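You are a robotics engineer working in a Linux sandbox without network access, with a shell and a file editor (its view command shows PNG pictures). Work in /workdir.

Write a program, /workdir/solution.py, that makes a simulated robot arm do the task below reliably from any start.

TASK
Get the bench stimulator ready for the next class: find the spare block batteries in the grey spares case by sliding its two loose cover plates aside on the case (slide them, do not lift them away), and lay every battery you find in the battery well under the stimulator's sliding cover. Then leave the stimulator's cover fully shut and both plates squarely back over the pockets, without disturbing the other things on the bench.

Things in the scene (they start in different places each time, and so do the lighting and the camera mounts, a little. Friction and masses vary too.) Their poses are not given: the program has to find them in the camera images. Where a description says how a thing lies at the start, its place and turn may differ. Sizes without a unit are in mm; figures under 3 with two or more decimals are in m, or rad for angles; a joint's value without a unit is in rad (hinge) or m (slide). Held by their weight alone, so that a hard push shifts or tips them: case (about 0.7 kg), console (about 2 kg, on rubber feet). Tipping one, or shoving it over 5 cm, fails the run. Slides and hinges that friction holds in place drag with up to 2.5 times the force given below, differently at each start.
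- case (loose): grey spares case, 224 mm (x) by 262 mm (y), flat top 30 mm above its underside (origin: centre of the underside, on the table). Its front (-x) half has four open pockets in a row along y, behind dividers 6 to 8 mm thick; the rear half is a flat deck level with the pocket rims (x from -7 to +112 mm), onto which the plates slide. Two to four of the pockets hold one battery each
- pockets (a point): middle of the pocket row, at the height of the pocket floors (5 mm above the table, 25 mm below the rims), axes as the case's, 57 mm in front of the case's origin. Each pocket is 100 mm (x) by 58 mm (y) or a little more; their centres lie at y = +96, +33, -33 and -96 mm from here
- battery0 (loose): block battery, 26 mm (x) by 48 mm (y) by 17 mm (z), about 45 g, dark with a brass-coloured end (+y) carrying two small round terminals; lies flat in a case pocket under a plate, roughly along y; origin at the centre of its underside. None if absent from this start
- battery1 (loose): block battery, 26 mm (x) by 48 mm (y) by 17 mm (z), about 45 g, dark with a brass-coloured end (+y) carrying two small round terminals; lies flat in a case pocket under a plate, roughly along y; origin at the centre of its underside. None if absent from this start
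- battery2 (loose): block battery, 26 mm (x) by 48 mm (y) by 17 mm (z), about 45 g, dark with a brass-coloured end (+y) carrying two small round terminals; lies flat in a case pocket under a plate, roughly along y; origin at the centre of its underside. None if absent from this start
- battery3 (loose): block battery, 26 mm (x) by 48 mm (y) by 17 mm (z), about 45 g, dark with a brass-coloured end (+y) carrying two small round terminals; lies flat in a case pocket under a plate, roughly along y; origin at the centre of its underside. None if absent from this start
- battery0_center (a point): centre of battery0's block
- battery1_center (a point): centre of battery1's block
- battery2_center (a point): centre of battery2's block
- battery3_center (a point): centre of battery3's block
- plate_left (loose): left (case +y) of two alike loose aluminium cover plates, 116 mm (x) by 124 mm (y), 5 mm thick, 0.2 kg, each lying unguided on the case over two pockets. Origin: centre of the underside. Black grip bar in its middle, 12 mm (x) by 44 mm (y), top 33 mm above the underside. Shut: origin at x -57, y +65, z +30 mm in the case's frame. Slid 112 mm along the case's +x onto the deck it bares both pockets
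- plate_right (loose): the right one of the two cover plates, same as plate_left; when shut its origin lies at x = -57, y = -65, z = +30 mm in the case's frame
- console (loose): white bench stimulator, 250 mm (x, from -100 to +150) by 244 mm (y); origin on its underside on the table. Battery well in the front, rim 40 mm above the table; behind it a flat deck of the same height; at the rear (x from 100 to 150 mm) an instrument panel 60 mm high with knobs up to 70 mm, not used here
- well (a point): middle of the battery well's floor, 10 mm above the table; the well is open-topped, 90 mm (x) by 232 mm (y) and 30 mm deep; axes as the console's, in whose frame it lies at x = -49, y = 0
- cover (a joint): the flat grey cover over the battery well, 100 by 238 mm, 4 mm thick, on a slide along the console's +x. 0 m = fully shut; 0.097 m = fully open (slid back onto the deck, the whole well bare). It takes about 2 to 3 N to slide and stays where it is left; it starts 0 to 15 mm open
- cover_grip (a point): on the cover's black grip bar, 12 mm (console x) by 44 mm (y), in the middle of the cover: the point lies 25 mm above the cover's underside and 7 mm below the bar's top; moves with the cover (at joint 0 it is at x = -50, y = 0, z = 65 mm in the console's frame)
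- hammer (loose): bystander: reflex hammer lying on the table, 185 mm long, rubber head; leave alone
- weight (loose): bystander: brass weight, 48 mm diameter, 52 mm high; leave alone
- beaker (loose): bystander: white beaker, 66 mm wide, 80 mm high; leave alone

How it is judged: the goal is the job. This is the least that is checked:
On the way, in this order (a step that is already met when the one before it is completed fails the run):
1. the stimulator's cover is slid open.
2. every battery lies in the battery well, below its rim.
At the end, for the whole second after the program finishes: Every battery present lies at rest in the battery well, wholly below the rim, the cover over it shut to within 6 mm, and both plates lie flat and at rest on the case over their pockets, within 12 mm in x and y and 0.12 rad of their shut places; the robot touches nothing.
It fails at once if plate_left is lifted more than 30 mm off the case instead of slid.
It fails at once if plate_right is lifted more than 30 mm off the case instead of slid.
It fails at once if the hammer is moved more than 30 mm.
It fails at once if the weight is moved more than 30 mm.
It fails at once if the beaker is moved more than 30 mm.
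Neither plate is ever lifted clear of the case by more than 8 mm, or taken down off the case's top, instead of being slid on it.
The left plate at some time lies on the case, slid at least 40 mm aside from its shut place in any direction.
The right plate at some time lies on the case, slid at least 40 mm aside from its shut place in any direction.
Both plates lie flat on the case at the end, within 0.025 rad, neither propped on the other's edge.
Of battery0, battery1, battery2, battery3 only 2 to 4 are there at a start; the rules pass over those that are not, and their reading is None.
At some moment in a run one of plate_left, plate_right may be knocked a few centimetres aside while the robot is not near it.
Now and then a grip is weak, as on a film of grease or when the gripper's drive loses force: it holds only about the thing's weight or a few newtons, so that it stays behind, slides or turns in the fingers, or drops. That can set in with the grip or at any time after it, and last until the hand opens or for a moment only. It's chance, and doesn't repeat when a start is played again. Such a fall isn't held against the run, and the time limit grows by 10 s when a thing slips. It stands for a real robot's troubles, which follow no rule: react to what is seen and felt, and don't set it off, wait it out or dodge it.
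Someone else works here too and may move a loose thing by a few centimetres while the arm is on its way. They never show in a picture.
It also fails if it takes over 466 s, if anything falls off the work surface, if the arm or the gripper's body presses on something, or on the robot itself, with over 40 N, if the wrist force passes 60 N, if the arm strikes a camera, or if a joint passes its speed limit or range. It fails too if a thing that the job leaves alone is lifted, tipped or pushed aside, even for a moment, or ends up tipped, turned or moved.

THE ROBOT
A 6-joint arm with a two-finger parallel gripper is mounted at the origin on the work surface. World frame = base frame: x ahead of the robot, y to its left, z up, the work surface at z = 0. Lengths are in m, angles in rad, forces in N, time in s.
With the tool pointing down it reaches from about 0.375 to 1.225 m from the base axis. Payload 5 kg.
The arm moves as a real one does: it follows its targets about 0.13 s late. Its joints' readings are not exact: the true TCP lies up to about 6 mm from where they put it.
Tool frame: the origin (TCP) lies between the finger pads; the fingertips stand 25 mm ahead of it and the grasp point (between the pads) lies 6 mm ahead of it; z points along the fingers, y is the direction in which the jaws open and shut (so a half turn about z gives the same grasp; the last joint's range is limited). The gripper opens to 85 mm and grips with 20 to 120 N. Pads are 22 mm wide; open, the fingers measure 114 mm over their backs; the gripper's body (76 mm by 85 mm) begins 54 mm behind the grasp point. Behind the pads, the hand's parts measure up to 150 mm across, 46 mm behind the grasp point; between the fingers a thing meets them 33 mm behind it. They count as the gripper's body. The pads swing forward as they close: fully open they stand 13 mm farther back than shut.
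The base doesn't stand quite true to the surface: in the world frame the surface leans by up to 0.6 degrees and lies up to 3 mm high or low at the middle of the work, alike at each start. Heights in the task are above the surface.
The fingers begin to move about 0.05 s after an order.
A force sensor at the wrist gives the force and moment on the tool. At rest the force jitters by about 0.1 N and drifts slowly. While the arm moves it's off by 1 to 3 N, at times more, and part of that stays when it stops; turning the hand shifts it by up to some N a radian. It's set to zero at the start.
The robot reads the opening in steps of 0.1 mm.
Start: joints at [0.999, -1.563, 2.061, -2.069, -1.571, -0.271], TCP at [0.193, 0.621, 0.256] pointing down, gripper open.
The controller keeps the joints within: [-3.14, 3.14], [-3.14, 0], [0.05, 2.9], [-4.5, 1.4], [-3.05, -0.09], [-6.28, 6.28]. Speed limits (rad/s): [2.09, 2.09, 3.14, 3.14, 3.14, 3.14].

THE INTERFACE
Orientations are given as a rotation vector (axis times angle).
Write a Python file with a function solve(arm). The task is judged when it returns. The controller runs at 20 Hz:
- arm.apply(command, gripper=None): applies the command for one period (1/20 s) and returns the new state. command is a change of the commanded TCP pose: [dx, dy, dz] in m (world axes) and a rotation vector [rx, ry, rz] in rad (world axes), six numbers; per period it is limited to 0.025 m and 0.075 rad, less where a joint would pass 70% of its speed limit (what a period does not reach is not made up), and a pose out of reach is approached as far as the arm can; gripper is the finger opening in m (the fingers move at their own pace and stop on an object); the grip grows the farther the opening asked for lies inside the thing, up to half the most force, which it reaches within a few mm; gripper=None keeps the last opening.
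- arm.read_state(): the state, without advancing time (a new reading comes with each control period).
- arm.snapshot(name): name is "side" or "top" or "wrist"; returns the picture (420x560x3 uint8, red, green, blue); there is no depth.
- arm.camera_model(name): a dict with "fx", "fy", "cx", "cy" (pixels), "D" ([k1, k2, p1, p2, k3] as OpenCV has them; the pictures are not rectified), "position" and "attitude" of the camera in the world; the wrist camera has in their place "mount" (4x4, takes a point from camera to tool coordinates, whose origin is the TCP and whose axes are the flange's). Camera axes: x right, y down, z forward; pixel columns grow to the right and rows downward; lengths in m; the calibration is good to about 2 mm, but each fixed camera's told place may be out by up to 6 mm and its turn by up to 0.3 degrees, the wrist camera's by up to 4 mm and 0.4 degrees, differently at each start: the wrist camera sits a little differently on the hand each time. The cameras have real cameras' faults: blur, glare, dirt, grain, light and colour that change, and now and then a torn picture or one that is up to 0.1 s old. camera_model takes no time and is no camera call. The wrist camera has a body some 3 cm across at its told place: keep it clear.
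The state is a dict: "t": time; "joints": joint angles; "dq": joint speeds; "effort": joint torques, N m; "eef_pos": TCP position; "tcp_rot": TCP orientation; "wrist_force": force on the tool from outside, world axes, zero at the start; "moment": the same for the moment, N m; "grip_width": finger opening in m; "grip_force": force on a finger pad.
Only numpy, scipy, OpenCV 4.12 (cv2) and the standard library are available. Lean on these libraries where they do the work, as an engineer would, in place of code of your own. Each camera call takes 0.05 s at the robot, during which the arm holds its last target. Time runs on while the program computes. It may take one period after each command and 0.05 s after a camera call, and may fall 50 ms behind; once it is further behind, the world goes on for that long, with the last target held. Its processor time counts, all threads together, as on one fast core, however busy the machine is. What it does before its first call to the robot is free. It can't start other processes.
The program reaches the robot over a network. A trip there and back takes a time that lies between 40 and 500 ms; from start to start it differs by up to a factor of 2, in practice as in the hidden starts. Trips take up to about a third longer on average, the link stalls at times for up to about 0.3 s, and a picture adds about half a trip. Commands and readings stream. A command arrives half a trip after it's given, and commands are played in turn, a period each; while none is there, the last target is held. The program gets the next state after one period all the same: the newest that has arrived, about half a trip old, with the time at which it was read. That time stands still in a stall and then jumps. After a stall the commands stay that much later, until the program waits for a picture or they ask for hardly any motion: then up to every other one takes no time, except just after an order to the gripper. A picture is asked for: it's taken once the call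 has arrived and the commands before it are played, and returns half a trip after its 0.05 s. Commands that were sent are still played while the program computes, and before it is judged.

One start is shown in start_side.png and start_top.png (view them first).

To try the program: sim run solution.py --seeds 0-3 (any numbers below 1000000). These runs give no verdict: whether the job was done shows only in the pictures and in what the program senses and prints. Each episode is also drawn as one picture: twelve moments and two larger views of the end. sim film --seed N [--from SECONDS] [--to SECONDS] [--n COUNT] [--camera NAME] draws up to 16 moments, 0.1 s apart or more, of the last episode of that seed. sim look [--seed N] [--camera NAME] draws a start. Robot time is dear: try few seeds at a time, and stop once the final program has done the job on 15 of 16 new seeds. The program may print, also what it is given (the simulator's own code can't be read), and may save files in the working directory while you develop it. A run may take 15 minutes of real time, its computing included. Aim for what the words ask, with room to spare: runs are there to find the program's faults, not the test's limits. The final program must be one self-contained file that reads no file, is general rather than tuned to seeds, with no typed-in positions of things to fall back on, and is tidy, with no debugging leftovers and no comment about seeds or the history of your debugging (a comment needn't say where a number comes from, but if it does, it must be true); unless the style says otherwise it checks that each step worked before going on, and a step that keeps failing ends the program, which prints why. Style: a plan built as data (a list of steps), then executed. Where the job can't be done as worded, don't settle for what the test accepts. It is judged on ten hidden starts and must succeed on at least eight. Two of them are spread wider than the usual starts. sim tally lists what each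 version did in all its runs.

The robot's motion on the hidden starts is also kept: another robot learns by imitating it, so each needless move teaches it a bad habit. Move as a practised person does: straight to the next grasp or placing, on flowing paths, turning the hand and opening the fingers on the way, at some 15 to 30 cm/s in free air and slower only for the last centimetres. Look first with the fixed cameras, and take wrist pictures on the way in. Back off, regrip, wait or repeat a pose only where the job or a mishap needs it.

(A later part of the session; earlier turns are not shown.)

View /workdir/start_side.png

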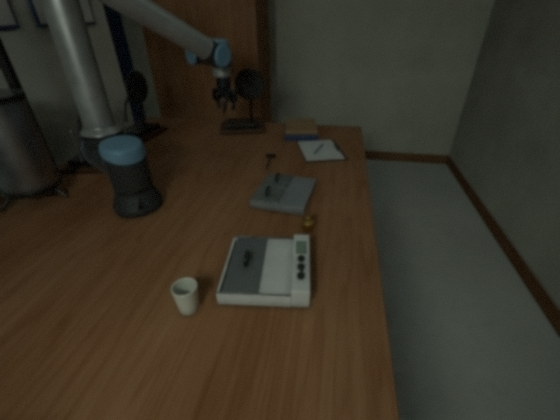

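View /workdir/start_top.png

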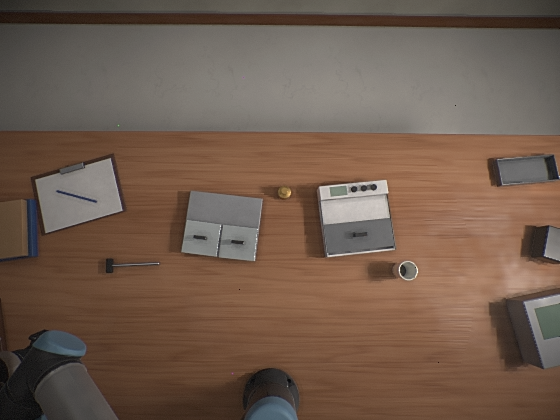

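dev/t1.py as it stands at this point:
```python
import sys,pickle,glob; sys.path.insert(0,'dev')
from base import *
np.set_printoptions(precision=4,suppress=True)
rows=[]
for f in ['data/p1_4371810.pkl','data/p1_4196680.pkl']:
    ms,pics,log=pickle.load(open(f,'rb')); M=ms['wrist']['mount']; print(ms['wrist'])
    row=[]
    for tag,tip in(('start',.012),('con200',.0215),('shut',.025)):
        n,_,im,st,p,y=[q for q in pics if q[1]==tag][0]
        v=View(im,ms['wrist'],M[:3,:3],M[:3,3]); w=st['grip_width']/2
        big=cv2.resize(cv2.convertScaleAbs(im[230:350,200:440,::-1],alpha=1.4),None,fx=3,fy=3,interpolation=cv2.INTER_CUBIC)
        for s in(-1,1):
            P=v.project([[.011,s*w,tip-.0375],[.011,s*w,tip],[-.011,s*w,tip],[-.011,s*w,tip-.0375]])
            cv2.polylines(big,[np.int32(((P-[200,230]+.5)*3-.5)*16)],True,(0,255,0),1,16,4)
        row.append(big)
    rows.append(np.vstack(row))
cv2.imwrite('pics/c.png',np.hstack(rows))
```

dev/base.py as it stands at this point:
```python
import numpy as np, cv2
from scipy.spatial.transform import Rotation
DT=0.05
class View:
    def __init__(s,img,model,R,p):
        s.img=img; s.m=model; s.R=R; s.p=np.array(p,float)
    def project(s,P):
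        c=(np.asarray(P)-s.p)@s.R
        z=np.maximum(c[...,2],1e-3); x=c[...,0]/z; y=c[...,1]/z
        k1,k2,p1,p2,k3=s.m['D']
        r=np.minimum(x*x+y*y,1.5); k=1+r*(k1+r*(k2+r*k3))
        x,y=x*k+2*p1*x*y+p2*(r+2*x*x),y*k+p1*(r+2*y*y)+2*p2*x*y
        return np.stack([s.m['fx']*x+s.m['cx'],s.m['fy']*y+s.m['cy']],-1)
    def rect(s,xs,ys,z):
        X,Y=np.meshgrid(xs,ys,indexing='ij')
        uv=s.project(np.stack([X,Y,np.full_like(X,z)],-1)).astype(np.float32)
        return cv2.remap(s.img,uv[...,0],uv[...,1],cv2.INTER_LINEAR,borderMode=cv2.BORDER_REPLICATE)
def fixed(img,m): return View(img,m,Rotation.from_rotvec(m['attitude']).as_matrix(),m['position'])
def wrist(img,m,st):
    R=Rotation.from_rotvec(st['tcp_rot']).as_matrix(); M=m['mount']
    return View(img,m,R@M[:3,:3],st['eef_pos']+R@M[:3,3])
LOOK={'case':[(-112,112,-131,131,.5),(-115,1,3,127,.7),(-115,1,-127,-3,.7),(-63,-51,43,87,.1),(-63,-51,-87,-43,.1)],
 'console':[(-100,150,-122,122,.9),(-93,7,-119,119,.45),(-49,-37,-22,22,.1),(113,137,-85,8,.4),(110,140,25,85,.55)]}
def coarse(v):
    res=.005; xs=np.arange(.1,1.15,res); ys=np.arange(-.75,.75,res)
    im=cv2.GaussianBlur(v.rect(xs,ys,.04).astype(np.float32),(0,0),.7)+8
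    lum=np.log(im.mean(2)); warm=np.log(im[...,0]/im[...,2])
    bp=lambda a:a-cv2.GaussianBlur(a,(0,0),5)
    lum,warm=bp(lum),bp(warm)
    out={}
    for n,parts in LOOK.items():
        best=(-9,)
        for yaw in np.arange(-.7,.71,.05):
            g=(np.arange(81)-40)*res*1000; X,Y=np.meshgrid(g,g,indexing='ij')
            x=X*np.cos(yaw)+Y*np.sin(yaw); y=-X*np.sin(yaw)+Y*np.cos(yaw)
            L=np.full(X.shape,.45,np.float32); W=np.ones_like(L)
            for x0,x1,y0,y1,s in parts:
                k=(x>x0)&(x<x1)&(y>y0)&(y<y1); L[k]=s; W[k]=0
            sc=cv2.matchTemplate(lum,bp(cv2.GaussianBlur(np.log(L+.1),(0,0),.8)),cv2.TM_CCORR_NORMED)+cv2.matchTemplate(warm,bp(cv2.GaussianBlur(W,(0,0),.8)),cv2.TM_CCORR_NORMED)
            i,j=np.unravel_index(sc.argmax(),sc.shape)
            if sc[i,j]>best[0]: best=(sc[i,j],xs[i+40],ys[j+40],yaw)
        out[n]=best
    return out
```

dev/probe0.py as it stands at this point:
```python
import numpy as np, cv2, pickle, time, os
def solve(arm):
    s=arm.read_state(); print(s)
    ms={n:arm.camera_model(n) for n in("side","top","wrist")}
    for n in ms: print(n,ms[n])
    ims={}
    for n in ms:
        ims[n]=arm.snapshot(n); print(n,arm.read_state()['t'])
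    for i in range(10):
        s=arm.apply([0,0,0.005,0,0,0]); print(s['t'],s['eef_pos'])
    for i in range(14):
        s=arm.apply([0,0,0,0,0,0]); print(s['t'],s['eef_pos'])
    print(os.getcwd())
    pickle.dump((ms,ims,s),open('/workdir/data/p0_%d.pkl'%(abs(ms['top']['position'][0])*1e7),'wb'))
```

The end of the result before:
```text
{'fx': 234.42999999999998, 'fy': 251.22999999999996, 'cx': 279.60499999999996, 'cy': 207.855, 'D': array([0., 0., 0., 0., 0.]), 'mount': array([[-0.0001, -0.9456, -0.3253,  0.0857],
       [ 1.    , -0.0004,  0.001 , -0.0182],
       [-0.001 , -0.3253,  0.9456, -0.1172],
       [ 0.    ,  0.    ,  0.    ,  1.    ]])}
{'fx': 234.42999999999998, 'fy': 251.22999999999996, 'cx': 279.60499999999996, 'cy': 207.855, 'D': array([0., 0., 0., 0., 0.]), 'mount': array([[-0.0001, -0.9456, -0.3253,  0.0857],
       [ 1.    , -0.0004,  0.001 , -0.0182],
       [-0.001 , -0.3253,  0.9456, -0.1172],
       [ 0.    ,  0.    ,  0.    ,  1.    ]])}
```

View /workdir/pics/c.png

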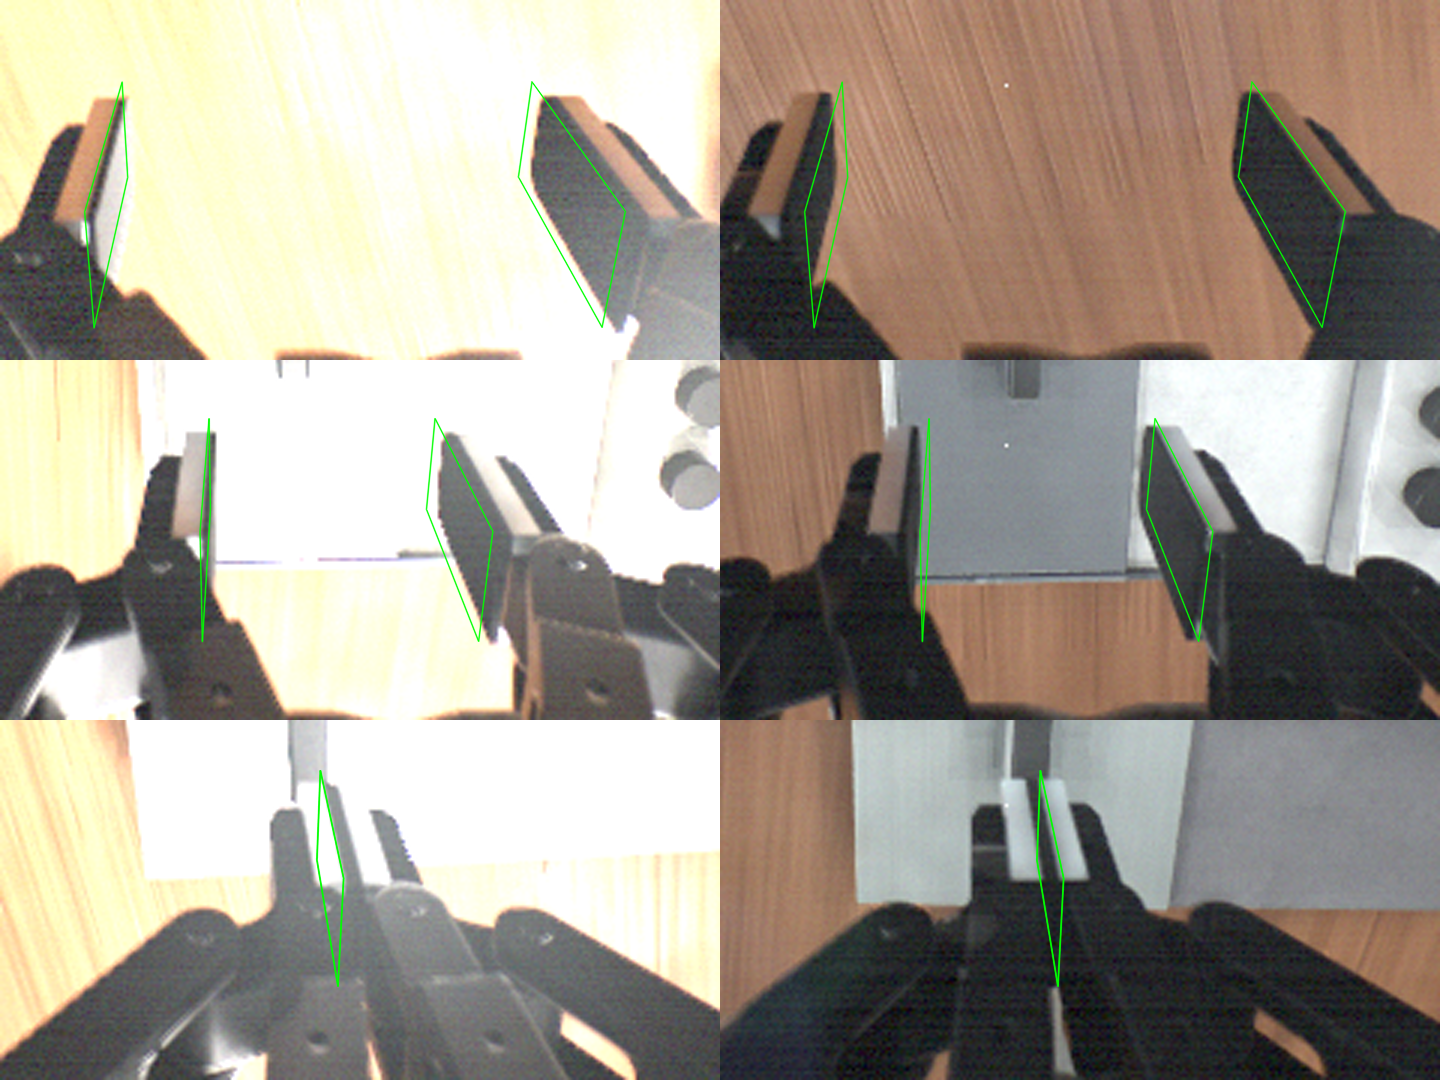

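```bash
cd /workdir; mkdir -p data/wr; (for s in $(seq 0 29); do p=$(sim look --seed $s --camera wrist | sed 's/picture: //'); mv $p data/wr/$s.png; done) 
cat > dev/vis.py <<'E'
import itertools
from dataclasses import dataclass, field
import cv2
import numpy as np
from scipy import ndimage
from scipy.spatial.transform import Rotation

MM = 1e-3
DT = 0.05


def rot_z(a):
    c, s = np.cos(a), np.sin(a)
    return np.array([[c, -s, 0.0], [s, c, 0.0], [0.0, 0.0, 1.0]])


def to_world(pose, points):
    """Points given in the frame `pose` = (x, y, z, yaw), in the parent frame."""
    return np.asarray(points, float) @ rot_z(pose[3]).T + pose[:3]


def to_local(pose, points):
    return (np.asarray(points, float) - pose[:3]) @ rot_z(pose[3])


def compose(pose, local):
    return np.append(to_world(pose, local[:3]), pose[3] + local[3])


def relative(pose, other):
    return np.append(to_local(pose, other[:3]), other[3] - pose[3])


def corners(box):
    return np.array(list(itertools.product(box[0:2], box[2:4], box[4:6])))


def outline(x0, x1, y0, y1, z, sides="fblr"):
    ends = {"f": ((x0, y0), (x0, y1)), "b": ((x1, y0), (x1, y1)),
            "l": ((x0, y1), (x1, y1)), "r": ((x0, y0), (x1, y0))}
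    return [((*ends[s][0], z), (*ends[s][1], z)) for s in sides]


class Shape:
    """Boxes that block the view and straight edges cut into short pieces (given in mm)."""

    def __init__(self, boxes, edges, piece=10):
        self.boxes = np.array(boxes, float).reshape(-1, 6) * MM
        points, spans = [], []
        for a, b in np.array(edges, float):
            n = max(1, round(np.linalg.norm(b - a) / piece))
            points += [a + (b - a) * (i + 0.5) / n for i in range(n)]
            spans += [(b - a) / n / 2] * n
        self.points, self.spans = np.array(points) * MM, np.array(spans) * MM


def bar(z0, z1):
    return outline(-6, 6, -22, 22, z1) + outline(-6, 6, -22, 22, z0, "fb")


POCKET_SIDES = [(67, 125), (4, 62), (-62, -4), (-125, -67)]
CASE = Shape([(-7, 112, -131, 131, 0, 30), (-112, -107, -131, 131, 0, 30)]
             + [(-107, -7, a, b, 0, 30) for a, b in ((125, 131), (62, 67), (-4, 4), (-67, -62), (-131, -125))],
             outline(-112, 112, -131, 131, 30) + sum((outline(-107, -7, a, b, 30) for a, b in POCKET_SIDES), []))
PLATE = Shape([(-58, 58, -62, 62, 0, 5), (-6, 6, -22, 22, 5, 33)], outline(-58, 58, -62, 62, 5) + bar(5, 33), 8)
CONSOLE = Shape([(-4, 100, -122, 122, 0, 40), (100, 150, -122, 122, 0, 60), (-100, -94, -122, 122, 0, 40),
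                 (-100, -4, 116, 122, 0, 40), (-100, -4, -122, -116, 0, 40)],
                outline(-100, 100, -122, 122, 40, "f") + outline(-100, 100, -124, 124, 46, "lr")
                + outline(100, 150, -122, 122, 60, "blr") + outline(-94, -4, -116, 116, 40, "fb"))
COVER = Shape([(-50, 50, -119, 119, 0, 4), (-6, 6, -22, 22, 4, 32)], outline(-50, 50, -119, 119, 4) + bar(4, 32))


def tip_reach(width):
    return np.interp(width, [0, 0.03, 0.05, 0.07, 0.0855], [0.025, 0.0238, 0.0212, 0.0167, 0.012])


class View:
    """One picture with the pose of the camera that took it."""

    def __init__(self, image, model, rotation, position):
        self.image, self.model, self.rotation, self.position = image, model, rotation, np.array(position, float)
        self.free = np.zeros(image.shape[:2], np.uint8)
        self.free[3:-3, 3:-3] = 1
        rgb = np.sqrt(cv2.GaussianBlur(cv2.medianBlur(image, 3).astype(np.float32), (0, 0), 0.7) + 4)
        self.shades = cv2.transform(rgb, np.array([[1 / 3, 1 / 3, 1 / 3], [0.7, 0, -0.7]], np.float32))
        self._edge_maps = None

    def project(self, points):
        c = (np.asarray(points) - self.position) @ self.rotation
        z = np.maximum(c[..., 2], 1e-3)
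        x, y = c[..., 0] / z, c[..., 1] / z
        m = self.model
        if np.any(m["D"]):
            k1, k2, p1, p2, k3 = m["D"]
            r = np.minimum(x * x + y * y, 1.5)
            k = 1 + r * (k1 + r * (k2 + r * k3))
            x, y = x * k + 2 * p1 * x * y + p2 * (r + 2 * x * x), y * k + p1 * (r + 2 * y * y) + 2 * p2 * x * y
        return np.stack([m["fx"] * x + m["cx"], m["fy"] * y + m["cy"]], -1)

    @staticmethod
    def sample(layer, pixels):
        flat = pixels.reshape(len(pixels), -1, 2).astype(np.float32)
        return cv2.remap(layer, flat, None, cv2.INTER_LINEAR).reshape(pixels.shape[:-1] + layer.shape[2:])

    def mask_out(self, points):
        hull = cv2.convexHull(np.int32(np.clip(self.project(points), -5000, 5000)))
        cv2.fillConvexPoly(self.free, hull, 0)

    def sees(self, points, bodies):
        """Which points are in the picture and hidden neither by the hand nor by a body."""
        seen = self.sample(self.free, self.project(points)[None])[0] > 0
        for shape, pose in bodies:
            start = to_local(pose, points)[:, None]
            ray = to_local(pose, self.position) - start + 1e-9
            a = (shape.boxes[:, 0::2] + 0.3 * MM - start) / ray
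            b = (shape.boxes[:, 1::2] - 0.3 * MM - start) / ray
            enter, leave = np.minimum(a, b).max(2), np.maximum(a, b).min(2)
            seen &= ~((leave > enter) & (leave > 0)).any(1)
        return seen

    def edge_maps(self):
        """Edge strength (0..1) at half size for each of 12 edge directions, widened by a pixel."""
        if self._edge_maps is None:
            small = cv2.resize(self.shades, None, fx=0.5, fy=0.5, interpolation=cv2.INTER_AREA)
            gx, gy = (cv2.Sobel(small, cv2.CV_32F, *d, scale=1 / 8) for d in ((1, 0), (0, 1)))
            xx, xy, yy = ((a * b) @ np.ones(2, np.float32) for a, b in ((gx, gx), (gx, gy), (gy, gy)))
            free = cv2.erode(self.free, np.ones((3, 3)))[::2, ::2]
            along = [cv2.sqrt(np.abs(c * c * xx + 2 * c * s * xy + s * s * yy))
                     for c, s in np.float32([(np.cos(a), np.sin(a)) for a in np.arange(12) * np.pi / 12])]
            maps = []
            for i in range(12):
                g = np.maximum(along[i] - 2 * along[(i + 6) % 12], 0) ** 2
                g = cv2.GaussianBlur(g / (g + 0.3 ** 2), (0, 0), 0.8)
                maps.append(np.where(free, g, np.float32(0.15)))
            self._edge_maps = np.array(maps)
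        return self._edge_maps


def edge_pieces(bodies):
    return (np.vstack([to_world(pose, shape.points) for shape, pose in bodies]),
            np.vstack([shape.spans @ rot_z(pose[3]).T for shape, pose in bodies]))


def search(view, bodies, blockers, shifts, turns=(0.0,)):
    """The rigid shift and turn (about the first body) that best lays the bodies' edges on the picture's."""
    points, spans = edge_pieces(bodies)
    keep = np.flatnonzero(view.sees(points, blockers, anywhere=True)) if False else np.flatnonzero(unblocked(view, points, blockers))
    keep = keep[::max(1, len(keep) // 90)]
    centre = bodies[0][1][:3]
    maps = view.edge_maps()
    scores = []
    for turn in turns:
        p, s = (points[keep] - centre) @ rot_z(turn).T + centre, spans[keep] @ rot_z(turn).T
        d = view.project(p + s) - view.project(p - s)
        direction = np.round(np.arctan2(d[:, 0], -d[:, 1]) * 12 / np.pi).astype(int) % 12
        uv = (view.project(p + shifts[:, None]) * 0.5 + 0.25).astype(int)
        scores.append(maps[direction, uv[..., 1].clip(0, maps.shape[1] - 1), uv[..., 0].clip(0, maps.shape[2] - 1)].mean(1))
    scores = np.array(scores)
    scores -= 0.4 * np.linalg.norm(shifts, axis=1) + 0.04 * np.abs(turns)[:, None]
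    i, j = np.unravel_index(scores.argmax(), scores.shape)
    return np.append(shifts[j], turns[i])


def unblocked(view, points, bodies):
    seen = np.ones(len(points), bool)
    for shape, pose in bodies:
        start = to_local(pose, points)[:, None]
        ray = to_local(pose, view.position) - start + 1e-9
        a = (shape.boxes[:, 0::2] + 0.3 * MM - start) / ray
        b = (shape.boxes[:, 1::2] - 0.3 * MM - start) / ray
        enter, leave = np.minimum(a, b).max(2), np.maximum(a, b).min(2)
        seen &= ~((leave > enter) & (leave > 0)).any(1)
    return seen


def grid(reach, step):
    g = np.arange(-reach, reach + step / 2, step)
    return np.array([(x, y, 0) for x in g for y in g if np.hypot(x, y) <= reach * 1.05])


def refine(view, build, params, spread, blockers=(), widths=(5, 4, 3, 2, 1.5, 1.2)):
    """Fits the parameters of build(params) -> bodies to the picture's edges."""
    start, params, spread = np.array(params, float), np.array(params, float), np.array(spread, float)
    offsets = np.arange(-10, 10.1, 0.5)
    for width in widths:
        bodies = build(params)
        points, spans = edge_pieces(bodies)
        owner = np.concatenate([[i] * len(shape.points) for i, (shape, _) in enumerate(bodies)])
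        seen = view.sees(points, [*bodies, *blockers])
        if seen.sum() < 4:
            return start, np.zeros(len(bodies)), None
        uv = view.project(points[seen])
        half = (view.project(points[seen] + spans[seen]) - view.project(points[seen] - spans[seen])) / 2
        normal = half[:, ::-1] * [-1, 1] / np.linalg.norm(half, axis=1, keepdims=True)
        patch = (uv[:, None, None] + offsets[:, None, None] * normal[:, None, None]
                 + np.linspace(-0.8, 0.8, 5)[:, None] * half[:, None, None])
        slope = np.linalg.norm(np.gradient(view.sample(view.shades, patch).mean(2), 0.5, axis=1), axis=2)
        slope = ndimage.gaussian_filter1d(slope, 1.0, axis=1)
        mid, before, after = slope[:, 1:-1], slope[:, :-2], slope[:, 2:]
        strength = mid / (mid + 0.3) * ((mid >= before) & (mid > after) & (mid > 0.08))
        best = (strength * np.exp(-0.5 * (offsets[1:-1] / width) ** 2)).argmax(1)
        k = np.arange(len(uv)), best
        miss = offsets[1:-1][best] + 0.25 * (before[k] - after[k]) / np.minimum(before[k] - 2 * mid[k] + after[k], -1e-6) * (strength[k] > 0)
        jac = np.stack([((view.project(edge_pieces(build(params + 1e-5 * e))[0][seen]) - uv) * normal).sum(1) / 1e-5
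                        for e in np.eye(len(params))], 1)
        step = np.zeros(len(params))
        for _ in range(4):
            w = strength[k] / (1 + ((miss - jac @ step) / (0.6 * width)) ** 2) ** 2
            info = jac.T @ (w[:, None] * jac) + np.diag(spread ** -2.0)
            step = np.linalg.solve(info, jac.T @ (w * miss) + (start - params) / spread ** 2)
        params = params + step
    hit = (np.abs(miss - jac @ step) < 1.3) & (strength[k] > 0.33)
    share = np.array([hit[owner[seen] == i].sum() / max(8, (owner[seen] == i).sum()) for i in range(len(bodies))])
    return params, share, (uv, half, normal, miss, hit, np.sqrt(np.diag(np.linalg.inv(info))))


def fixed(img, m):
    return View(img, m, Rotation.from_rotvec(m['attitude']).as_matrix(), m['position'])


def hand_boxes(width):
    w, tip = width / 2, tip_reach(width)
    out = [(-0.043, 0.043, -0.046, 0.046, -0.075, -0.046)]
    for s in (-1, 1):
        out += [(-0.014, 0.014, s * (w - 0.003), s * (w + 0.018), tip - 0.05, tip + 0.002),
                (-0.02, 0.02, s * (w - 0.012), s * (w + 0.045), -0.07, tip - 0.037)]
    return out


def wrist(img, m, st, mount=None):
    R = Rotation.from_rotvec(st['tcp_rot']).as_matrix(); M = m['mount'] if mount is None else mount
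    v = View(img, m, R @ M[:3, :3], st['eef_pos'] + R @ M[:3, 3])
    for b in hand_boxes(st['grip_width']):
        v.mask_out(corners(b) @ R.T + st['eef_pos'])
    return v


def build_console(q):
    return [(CONSOLE, q[:4]), (COVER, compose(q[:4], [q[4] - 0.05, 0, 0.04, 0]))]


def build_case(q):
    return [(CASE, q[:4])] + [(PLATE, compose(q[:4], [x, y, 0.03, a])) for x, y, a in q[4:].reshape(2, 3)]


def fit_console(v, q):
    q = np.array(q, float)
    b = build_console(q)
    q[:4] += search(v, b, b, grid(0.06, 0.003), np.arange(-0.24, 0.25, 0.03))
    b = build_console(q)
    slides = np.arange(0, 0.098, 0.002) - q[4]
    axis = rot_z(q[3])[:, 0]
    q[4] += search(v, b[1:], b[1:], slides[:, None] * axis)[:3] @ axis
    return refine(v, build_console, q, [0.01, 0.01, 0.005, 0.05, 0.01])


def fit_case(v, q):
    q = np.array(q, float)
    b = build_case(q)
    q[:4] += search(v, b, b, grid(0.06, 0.003), np.arange(-0.24, 0.25, 0.03))
    for i in (0, 1):
        b = build_case(q)[i + 1:i + 2]
        d = search(v, b, b, grid(0.054, 0.003), np.arange(-0.4, 0.41, 0.05))
        q[4 + 3 * i:7 + 3 * i] += [*(d[:3] @ rot_z(q[3]))[:2], d[3]]
    return refine(v, build_case, q, [0.01, 0.01, 0.005, 0.05] + [0.005, 0.005, 0.05] * 2)


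def draw(v, dbg, k=2):
    im = v.image[..., ::-1].copy()
    im = cv2.convertScaleAbs(im, alpha=min(2.5, 230 / np.percentile(im, 97)))
    im[v.free == 0] = im[v.free == 0] // 2 + np.uint8([60, 0, 0])
    im = cv2.resize(im, None, fx=k, fy=k, interpolation=cv2.INTER_CUBIC)
    for d in dbg:
        if d is None: continue
        uv, half, normal, miss, hit, _ = d
        for p, h, ok in zip(uv, half, hit):
            f = lambda a: tuple(np.int32(((a + .5) * k - .5) * 16).tolist())
            cv2.line(im, f(p - h * .5), f(p + h * .5), (0, 200, 0) if ok else (0, 0, 255), 1, 16, 4)
    return im
E
cat > dev/t2.py <<'E'
import sys,pickle,glob,time; sys.path.insert(0,'dev')
import base
from vis import *
np.set_printoptions(precision=4,suppress=True,linewidth=200)
for fi,f in enumerate(['data/p1_4371810.pkl','data/p1_4196680.pkl']):
    ms,pics,log=pickle.load(open(f,'rb')); o=base.coarse(base.fixed(pics[0][2],ms['top'])); ims=[]
    con=[*o['console'][1:3],0,o['console'][3],.007]; case=[*o['case'][1:3],0,o['case'][3],-.057,.065,0,-.057,-.065,0]
    for n,tag,im,st,p,y in [pics[0]+()]+pics[3:8]:
        t=time.process_time()
        if n=='top':
            v=fixed(im,ms['top']); print(fit_console(v,con)[:2]); print(fit_case(v,case)[:2]); continue
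        v=wrist(im,ms['wrist'],st)
        q,sh,d=fit_console(v,con) if tag[:3]=='con' else fit_case(v,case)
        print(tag,q,sh,round(time.process_time()-t,3)); ims.append(draw(v,[d])[:760,340:1120])
    cv2.imwrite(f'pics/{"ab"[fi]}.png',np.vstack([np.hstack(ims[:2]),np.hstack(ims[3:5])]))
E
python3 dev/t2.py
```

View /workdir/pics/b.png

```text
(array([ 0.6689, -0.2223, -0.0009,  0.063 ,  0.014 ]), array([0.9174, 0.8537]))
(array([ 0.506 ,  0.2451,  0.0009, -0.1574, -0.0541,  0.066 ,  0.0204, -0.059 , -0.0671,  0.0307]), array([0.9889, 0.9759, 0.9878]))
con200 [ 0.6682 -0.2279  0.0045  0.0684  0.0139] [0.9867 0.7288] 0.178
con140 [ 0.6741 -0.2267 -0.0009  0.0676  0.0103] [0.971 0.64 ] 0.2
case200 [ 0.5057  0.2395  0.0081 -0.1303 -0.0531  0.0691 -0.0036 -0.0583 -0.0556 -0.0042] [0.9792 0.9342 0.8333] 0.336
caseL140 [ 0.5065  0.2394  0.0076 -0.1271 -0.0531  0.0696 -0.0064 -0.057  -0.065  -0.    ] [0.9714 0.8793 0.    ] 0.33
caseR140 [ 0.5056  0.2404  0.0067 -0.1481 -0.0534  0.0662  0.0124 -0.0593 -0.0647  0.0138] [1.     0.9672 0.8947] 0.358
(array([ 0.4823,  0.1316, -0.001 , -0.0267,  0.0081]), array([0.9504, 0.9146]))
(array([ 0.4502, -0.3114, -0.0061,  0.1387, -0.0586,  0.067 , -0.0027, -0.0539, -0.066 , -0.0128]), array([1.    , 1.    , 0.9878]))
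con200 [ 0.4869  0.1208  0.0067 -0.0277  0.0081] [0.9444 0.5636] 0.114
con140 [ 0.4871  0.1215  0.0026 -0.0271  0.0098] [0.8594 0.5106] 0.106
case200 [ 0.4544 -0.324   0.0034  0.1349 -0.0597  0.0657 -0.0032 -0.0591 -0.0582 -0.0035] [0.6857 0.9324 1.    ] 0.281
caseL140 [ 0.4549 -0.324   0.0033  0.1339 -0.06    0.0661 -0.0052 -0.057  -0.065  -0.    ] [0.871  0.9792 0.    ] 0.251
caseR140 [ 0.4542 -0.3232  0.0029  0.1341 -0.0598  0.0651 -0.0042 -0.0543 -0.0589 -0.0042] [1.     0.9697 0.8846] 0.284
```

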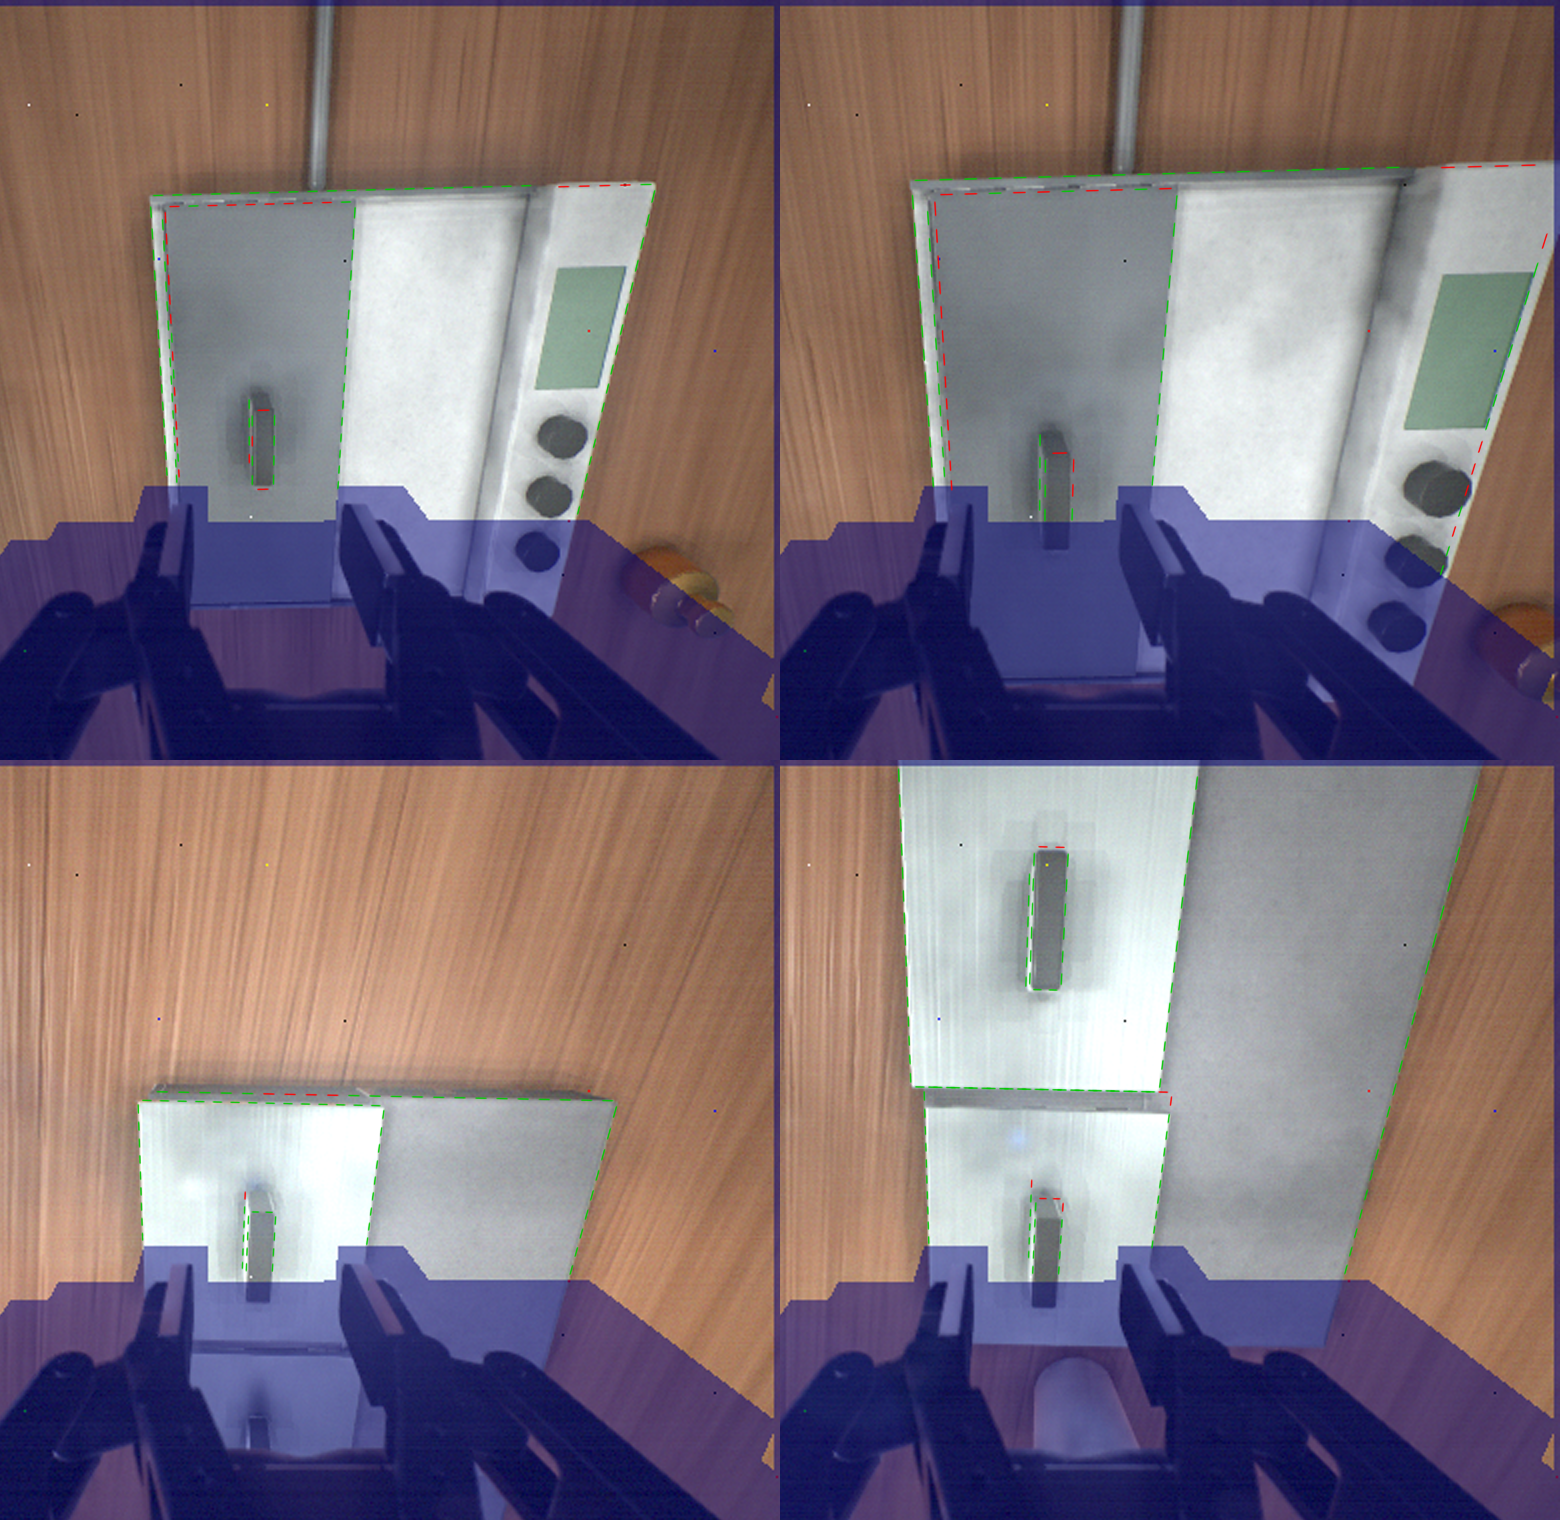

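```bash
cd /workdir; cat > dev/t3.py <<'E'
import sys,pickle,glob,time; sys.path.insert(0,'dev')
from vis import *
np.set_printoptions(precision=2,suppress=True,linewidth=200)
ms,pics,log=pickle.load(open('data/p1_4371810.pkl','rb')); M=ms['wrist']['mount']
def pads(w,tip):
    e=[]
    for s in(-1,1):
        y=s*w
        e+=[((11,y,tip),(-11,y,tip)),((-11,y,tip),(-11,y,tip-(28 if s>0 else 18))),((11,y,tip),(11,y+s*7,tip)),((11,y+s*1.5,tip-3),(11,y+s*1.5,tip-35))]
    return Shape([],e,3.5)
S=pads(42.7,12); ims=[];Q=[]
for s in range(30):
    v=View(cv2.imread(f'data/wr/{s}.png')[...,::-1].copy(),ms['wrist'],M[:3,:3],M[:3,3])
    b=[(S,np.zeros(4))]
    d=search(v,b,[],grid(.008,.001))
    q,sh,dbg=refine(v,lambda q:[(S,np.append(q,0))],d[:3],[.004]*3,widths=(3,3,2,2,1.5,1.2))
    print(s,q*1e3,sh,dbg[-1]*1e3); Q.append(q); ims.append(draw(v,[dbg],3)[750:1050,600:1350])
print(np.mean(Q,0)*1e3,np.std(Q,0)*1e3)
cv2.imwrite('pics/c.png',np.vstack([np.hstack(ims[i:i+2]) for i in range(0,10,2)]))
E
python3 dev/t3.py
```

View /workdir/pics/c.png

```text
0 [-0.21  1.74 -1.42] [0.87] [0.26 0.13 0.64]
1 [ 0.17 -2.2  -0.94] [0.91] [0.25 0.12 0.66]
2 [-1.28  0.83 -0.15] [0.91] [0.31 0.16 0.72]
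3 [0.7  1.67 0.28] [0.68] [0.26 0.16 0.72]
4 [2.34 0.49 2.43] [0.91] [0.26 0.13 0.65]
5 [4.21 1.34 1.17] [0.91] [0.25 0.13 0.65]
6 [ 0.47  2.81 -0.68] [0.68] [0.28 0.16 0.73]
7 [0.42 0.4  0.64] [0.68] [0.27 0.16 0.75]
8 [-0.89 -0.1  -0.63] [0.72] [0.3  0.16 0.91]
9 [0.2 3.2 0.9] [0.68] [0.3  0.19 0.76]
10 [-0.81 -2.09  1.23] [0.91] [0.27 0.13 0.67]
11 [-3.09  2.44 -0.06] [0.77] [0.27 0.16 0.75]
12 [ 3.04  0.16 -2.48] [0.91] [0.24 0.12 0.64]
13 [ 1.38  2.32 -2.64] [0.91] [0.27 0.13 0.6 ]
14 [ 0.11  1.34 -0.88] [0.91] [0.26 0.13 0.64]
15 [ 2.32 -3.16 -2.92] [0.91] [0.25 0.12 0.6 ]
16 [-0.31 -0.28 -2.7 ] [0.91] [0.24 0.12 0.61]
17 [ 2.56  0.63 -1.5 ] [0.7] [0.25 0.16 0.72]
18 [-0.48  0.92 -2.78] [0.81] [0.32 0.15 0.78]
19 [-1.14 -0.62 -0.55] [0.66] [0.31 0.17 0.9 ]
20 [ 0.53  1.66 -2.78] [0.74] [0.26 0.15 0.73]
21 [ 1.63  1.47 -2.39] [0.74] [0.25 0.16 0.73]
22 [0.28 0.93 0.76] [0.89] [0.29 0.14 0.68]
23 [-0.49  1.78 -2.19] [0.68] [0.27 0.16 0.72]
24 [ 3.28 -1.46  0.14] [0.66] [0.24 0.15 0.77]
25 [-0.02 -1.99 -0.68] [0.91] [0.26 0.12 0.65]
26 [-1.32 -0.47 -1.19] [0.91] [0.32 0.15 0.7 ]
27 [ 0.46  3.79 -0.25] [0.74] [0.25 0.16 0.76]
28 [ 3.36 -1.37  1.19] [0.91] [0.3  0.16 0.72]
29 [-1.54  2.03  0.03] [0.7] [0.31 0.18 0.75]
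[ 0.53  0.61 -0.7 ] [1.66 1.69 1.43]
```

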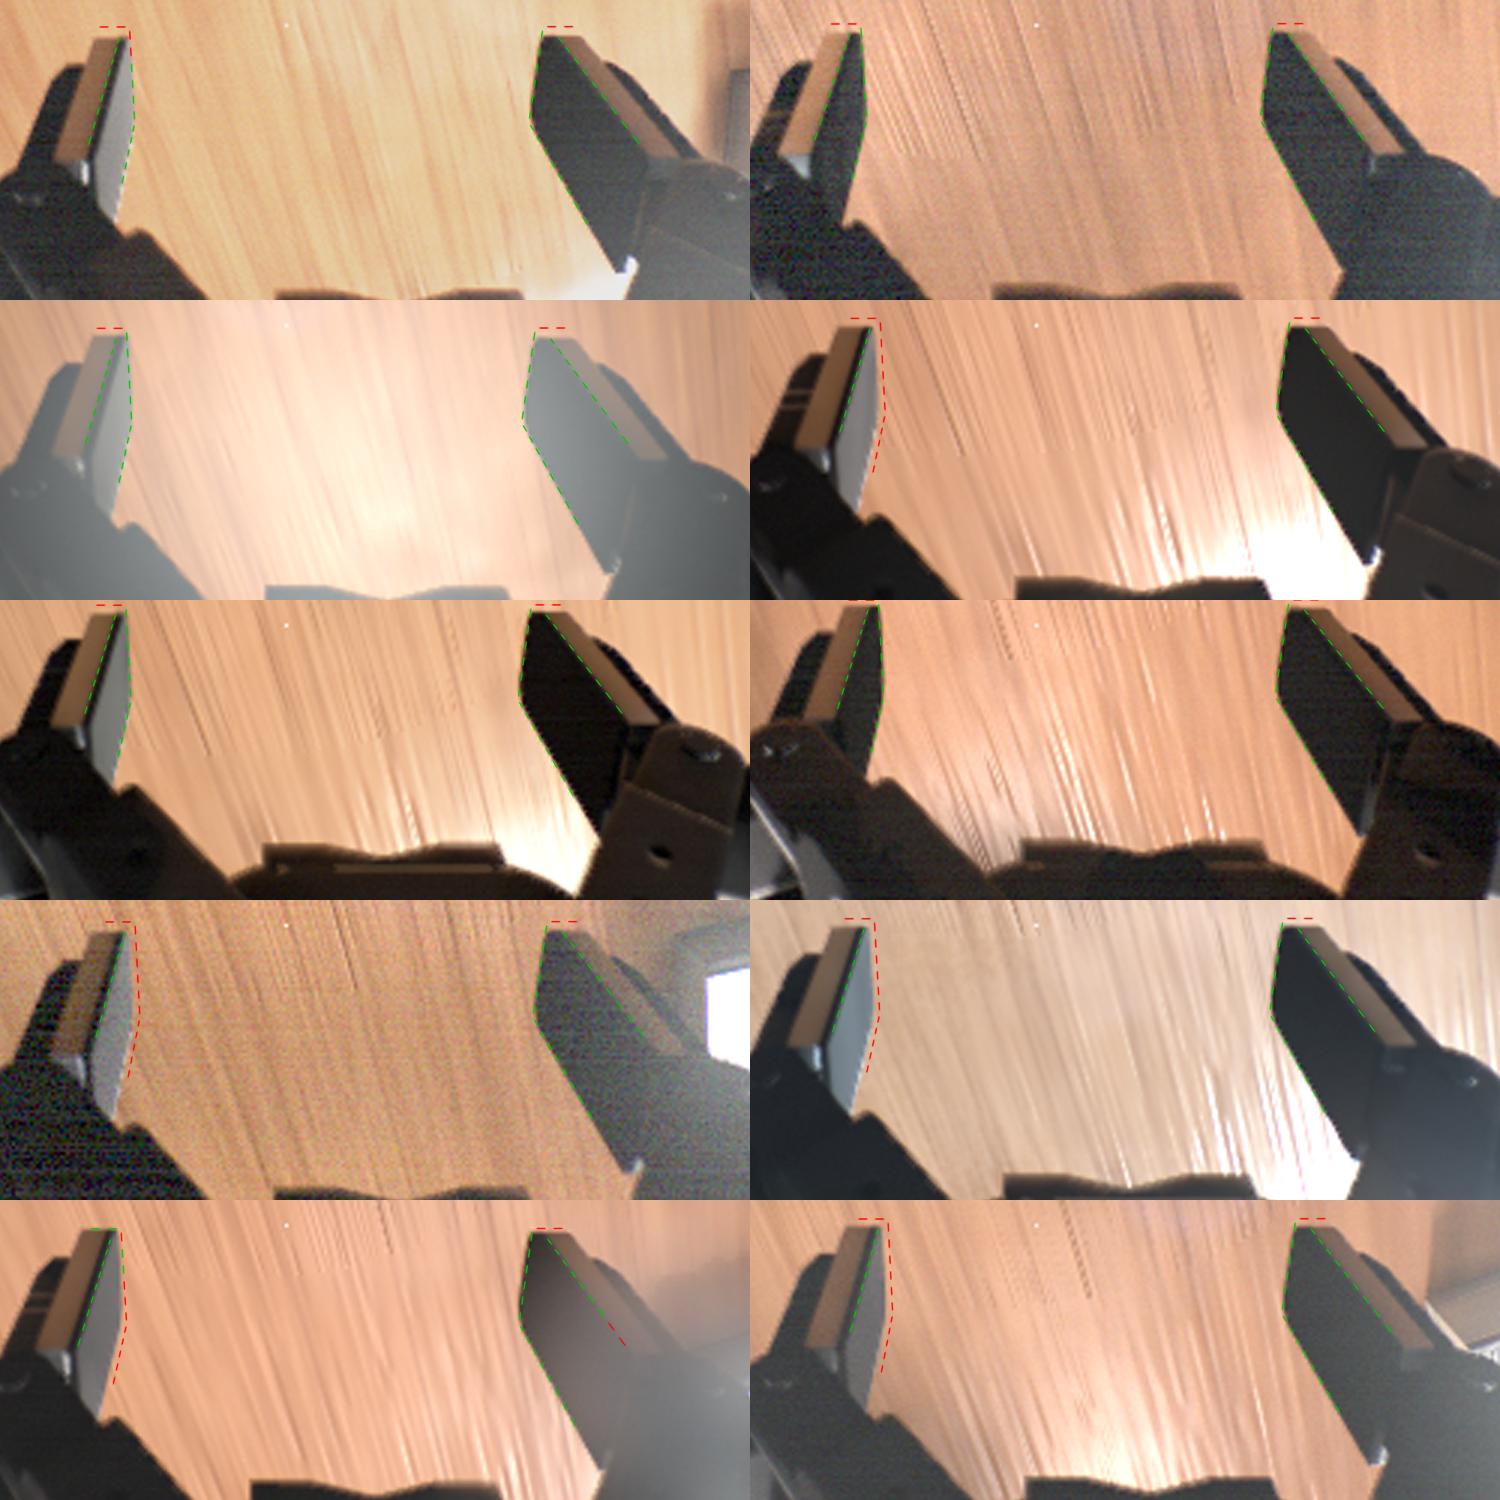

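```bash
cd /workdir; cat > dev/t4.py <<'E'
import sys,pickle,glob,time; sys.path.insert(0,'dev')
from vis import *
from scipy.optimize import least_squares
np.set_printoptions(precision=2,suppress=True,linewidth=200)
ms,pics,log=pickle.load(open('data/p1_4371810.pkl','rb')); M=ms['wrist']['mount']
def pads(g):
    w,tip,hx,rub,L=g; e=[]
    for s in(-1,1):
        y=s*w
        e+=[((hx,y,tip),(-hx,y,tip)),((-hx,y,tip),(-hx,y,tip-(28 if s>0 else 18))),((hx,y,tip),(hx,y+s*7,tip)),((hx,y+s*rub,tip-3),(hx,y+s*rub,tip-35)),((hx,y+s*2,tip-L),(hx,y+s*7.5,tip-L))]
    return Shape([],e,3.5)
g=np.array([42.7,11,10.5,1.5,37.5])
V=[View(cv2.imread(f'data/wr/{s}.png')[...,::-1].copy(),ms['wrist'],M[:3,:3],M[:3,3]) for s in range(30)]
for it in range(4):
    S=pads(g); obs=[];Q=[];SH=[]
    for v in V:
        d=search(v,[(S,np.zeros(4))],[],grid(.008,.001))
        q,sh,dbg=refine(v,lambda q:[(S,np.append(q,0))],d[:3],[.004]*3,widths=(3,3,2,2,2))
        uv,half,n,miss,hit,_=dbg; obs.append((uv+miss[:,None]*n,n)); Q.append(q); SH.append(sh[0])
    print(g,np.mean(Q,0)*1e3,np.std(Q,0)*1e3,np.mean(SH),np.min(SH))
    def f(x):
        S=pads(x[:5]); q=x[5:].reshape(-1,3)
        return np.concatenate([((v.project(S.points+qq*1e-3)-o[0])*o[1]).sum(1) for v,qq,o in zip(V,q,obs)]+[q.ravel()/1.6*.5])
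    r=least_squares(f,np.r_[g,np.ravel(Q)*1e3],loss='soft_l1',f_scale=.5); g=r.x[:5]
print(g); print(np.array(Q)*1e3)
cv2.imwrite('pics/c.png',draw(V[-1],[dbg],5)[1250:1750,1000:2250])
E
python3 dev/t4.py
cat dev/vis.py > dev/probe2.py; python3 - <<'E'
b=open('/workdir/dev/base.py').read()
b=b[b.index("LOOK="):]
open('/workdir/dev/probe2.py','a').write('''
def rect(s,xs,ys,z):
    X,Y=np.meshgrid(xs,ys,indexing='ij')
    return s.sample(s.image,s.project(np.stack([X,Y,np.full_like(X,z)],-1)))
View.rect=rect
'''+b+open('/workdir/dev/mv.py').read()+'''
def solve(arm):
    r=Rob(arm); v=r.snap('top'); r.snap('side'); r.snap('wrist','start'); o=coarse(v)
    con=fit_console(v,[*o['console'][1:3],0,o['console'][3],.007])[0]
    case=fit_case(v,[*o['case'][1:3],0,o['case'][3],-.057,.065,0,-.057,-.065,0])[0]
    print(con,case)
    W=lambda q,*p: to_world(q[:4],p)
    r.go(W(con,-.045,-.03,.19),con[3],g=.04); r.hold(4); con=fit_console(r.snap('wrist','con'),con)[0]; print(con)
    r.go(W(con,-.05+con[4],0,.11)); r.go(W(con,-.05+con[4],0,.074),v=.06); r.hold(16,.010); r.snap('wrist','congrip')
    r.go(W(con,.046,0,.074),v=.1); r.hold(12,.04); r.go(W(con,.046,0,.13))
    r.go(W(con,-.049,-.06,.19)); r.hold(4); r.snap('wrist','conopen')
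    r.go(W(con,-.049,.06,.15)); r.hold(4); r.snap('wrist','conopen2')
    for i in (0,1):
        r.go(W(case,-.057,.065-.13*i-.04,.19),case[3]); r.hold(4); case=fit_case(r.snap('wrist','plate%d'%i),case)[0]; print(case)
        x,y,a=case[4+3*i:7+3*i]
        r.go(W(case,x,y,.11),case[3]+a); r.go(W(case,x,y,.066),v=.06); r.hold(16,[.011,.005][i]); 
        r.go(W(case,.055,.066-.132*i,.066),case[3],v=.1); r.hold(12,.04); r.go(W(case,.055,.066-.132*i,.12)); case[4+3*i:7+3*i]=.055,.066-.132*i,0
    r.go(W(case,-.057,-.07,.19)); r.hold(4); r.snap('wrist','pockets')
    r.go(W(case,-.057,.02,.14)); r.hold(4); r.snap('wrist','pockets2'); r.snap('top','end')
    r.save('p2')
''')
E
sim run dev/probe2.py --seeds 2-3
```

```text
[42.7 11.  10.5  1.5 37.5] [0.99 0.36 0.16] [1.71 1.65 1.39] 0.8346405228758171 0.5882352941176471
[42.79 10.9  10.27  2.16 35.61] [0.43 0.29 0.06] [1.69 1.54 1.55] 0.9627450980392157 0.7647058823529411
[42.79 10.83 10.13  2.42 35.19] [0.25 0.31 0.18] [1.74 1.54 1.61] 0.9764705882352942 0.9019607843137255
[42.77 10.81 10.11  2.45 35.13] [0.25 0.31 0.18] [1.74 1.54 1.61] 0.9758169934640524 0.9019607843137255
[42.77 10.8  10.11  2.45 35.13]
[[-1.23  1.97 -0.34]
 [-0.77 -2.02  0.21]
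 [-2.36  1.03  1.33]
 [ 1.15  0.79 -0.79]
 [ 1.54  0.76  3.73]
 [ 3.38  1.54  2.53]
 [ 0.79  1.9  -1.68]
 [ 0.91 -0.46 -0.16]
 [-0.33 -0.9  -0.09]
 [ 0.77  2.19 -0.11]
 [-1.66 -1.85  2.58]
 [-2.61  1.7   1.6 ]
 [ 2.1   0.35 -1.41]
 [ 0.58  2.59 -1.12]
 [-0.98  1.53  0.18]
 [ 1.5  -2.97 -1.54]
 [-1.27 -0.09 -1.48]
 [ 3.04 -0.16 -1.86]
 [-1.71  1.08 -1.58]
 [-0.47 -1.57  1.  ]
 [ 1.01  0.83 -0.67]
 [ 2.1   0.71 -0.37]
 [-0.71  1.17  2.1 ]
 [ 0.01  0.95 -2.66]
 [ 3.91 -2.41  2.27]
 [-0.95 -1.79  0.23]
 [-2.59 -0.35  0.13]
 [ 0.93  2.98  2.11]
 [ 2.42 -1.22  2.52]
 [-1.02  1.05 -1.17]]
seed 2: ran (44.83 s, 1.32 s of it while the program computed)
  peaks (forces smoothed over 0.04 s; joint_speed as a share of its limit): {'wrist_N': 19.58, 'joint_speed': 0.27}; upsets: ['console was moved 19 mm at 9.2 s']
  printed:
    [ 0.53003441 -0.27237765  0.00159074 -0.13943846  0.00565098] [ 6.47017440e-01  2.25589715e-01  2.60468758e-03 -1.27323679e-01
     -5.56483943e-02  6.68131667e-02  2.50680010e-04 -5.52193831e-02
     -6.72405244e-02  1.93721266e-02]
    [ 0.54317071 -0.29041958  0.00343881 -0.13855527  0.00525417]
    [ 0.64548231  0.21942661  0.00601772 -0.13030914 -0.05616859  0.06846173
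      0.00247021 -0.05929416 -0.0594233  -0.06662031]
    [ 0.64363893  0.21391521  0.00608059 -0.11641951  0.05856454  0.0694493
     -0.01218787 -0.05551988 -0.0584904   0.00397453]
    saved p2_4310956
seed 3: ran (39.9 s, 1.4 s of it while the program computed)
  peaks (forces smoothed over 0.04 s; joint_speed as a share of its limit): {'wrist_N': 9.7, 'joint_speed': 0.2}; upsets: ['console was moved 25 mm at 4.8 s']
  printed:
    [ 0.57437936  0.25271787  0.00503384 -0.10348305  0.01252988] [ 0.54412287 -0.29756969 -0.00154399  0.03026517 -0.05806832  0.06778857
     -0.00373987 -0.05579384 -0.0659922  -0.00619491]
    [ 0.56580248  0.28156374  0.00787409 -0.10382946  0.01179336]
    [ 0.54670179 -0.2965101   0.00362438  0.03542002 -0.05924765  0.06787882
     -0.01379936 -0.05987925 -0.05964262 -0.07771469]
    [ 0.5452227  -0.29823872  0.00181426  0.04746475  0.0568448   0.06700288
     -0.00606298 -0.05723161 -0.05959452 -0.0296405 ]
    saved p2_4441250
seed 2 drawn, picture: /workdir/pics/film_5_2.png
seed 3 drawn, picture: /workdir/pics/film_5_3.png
2 run
```

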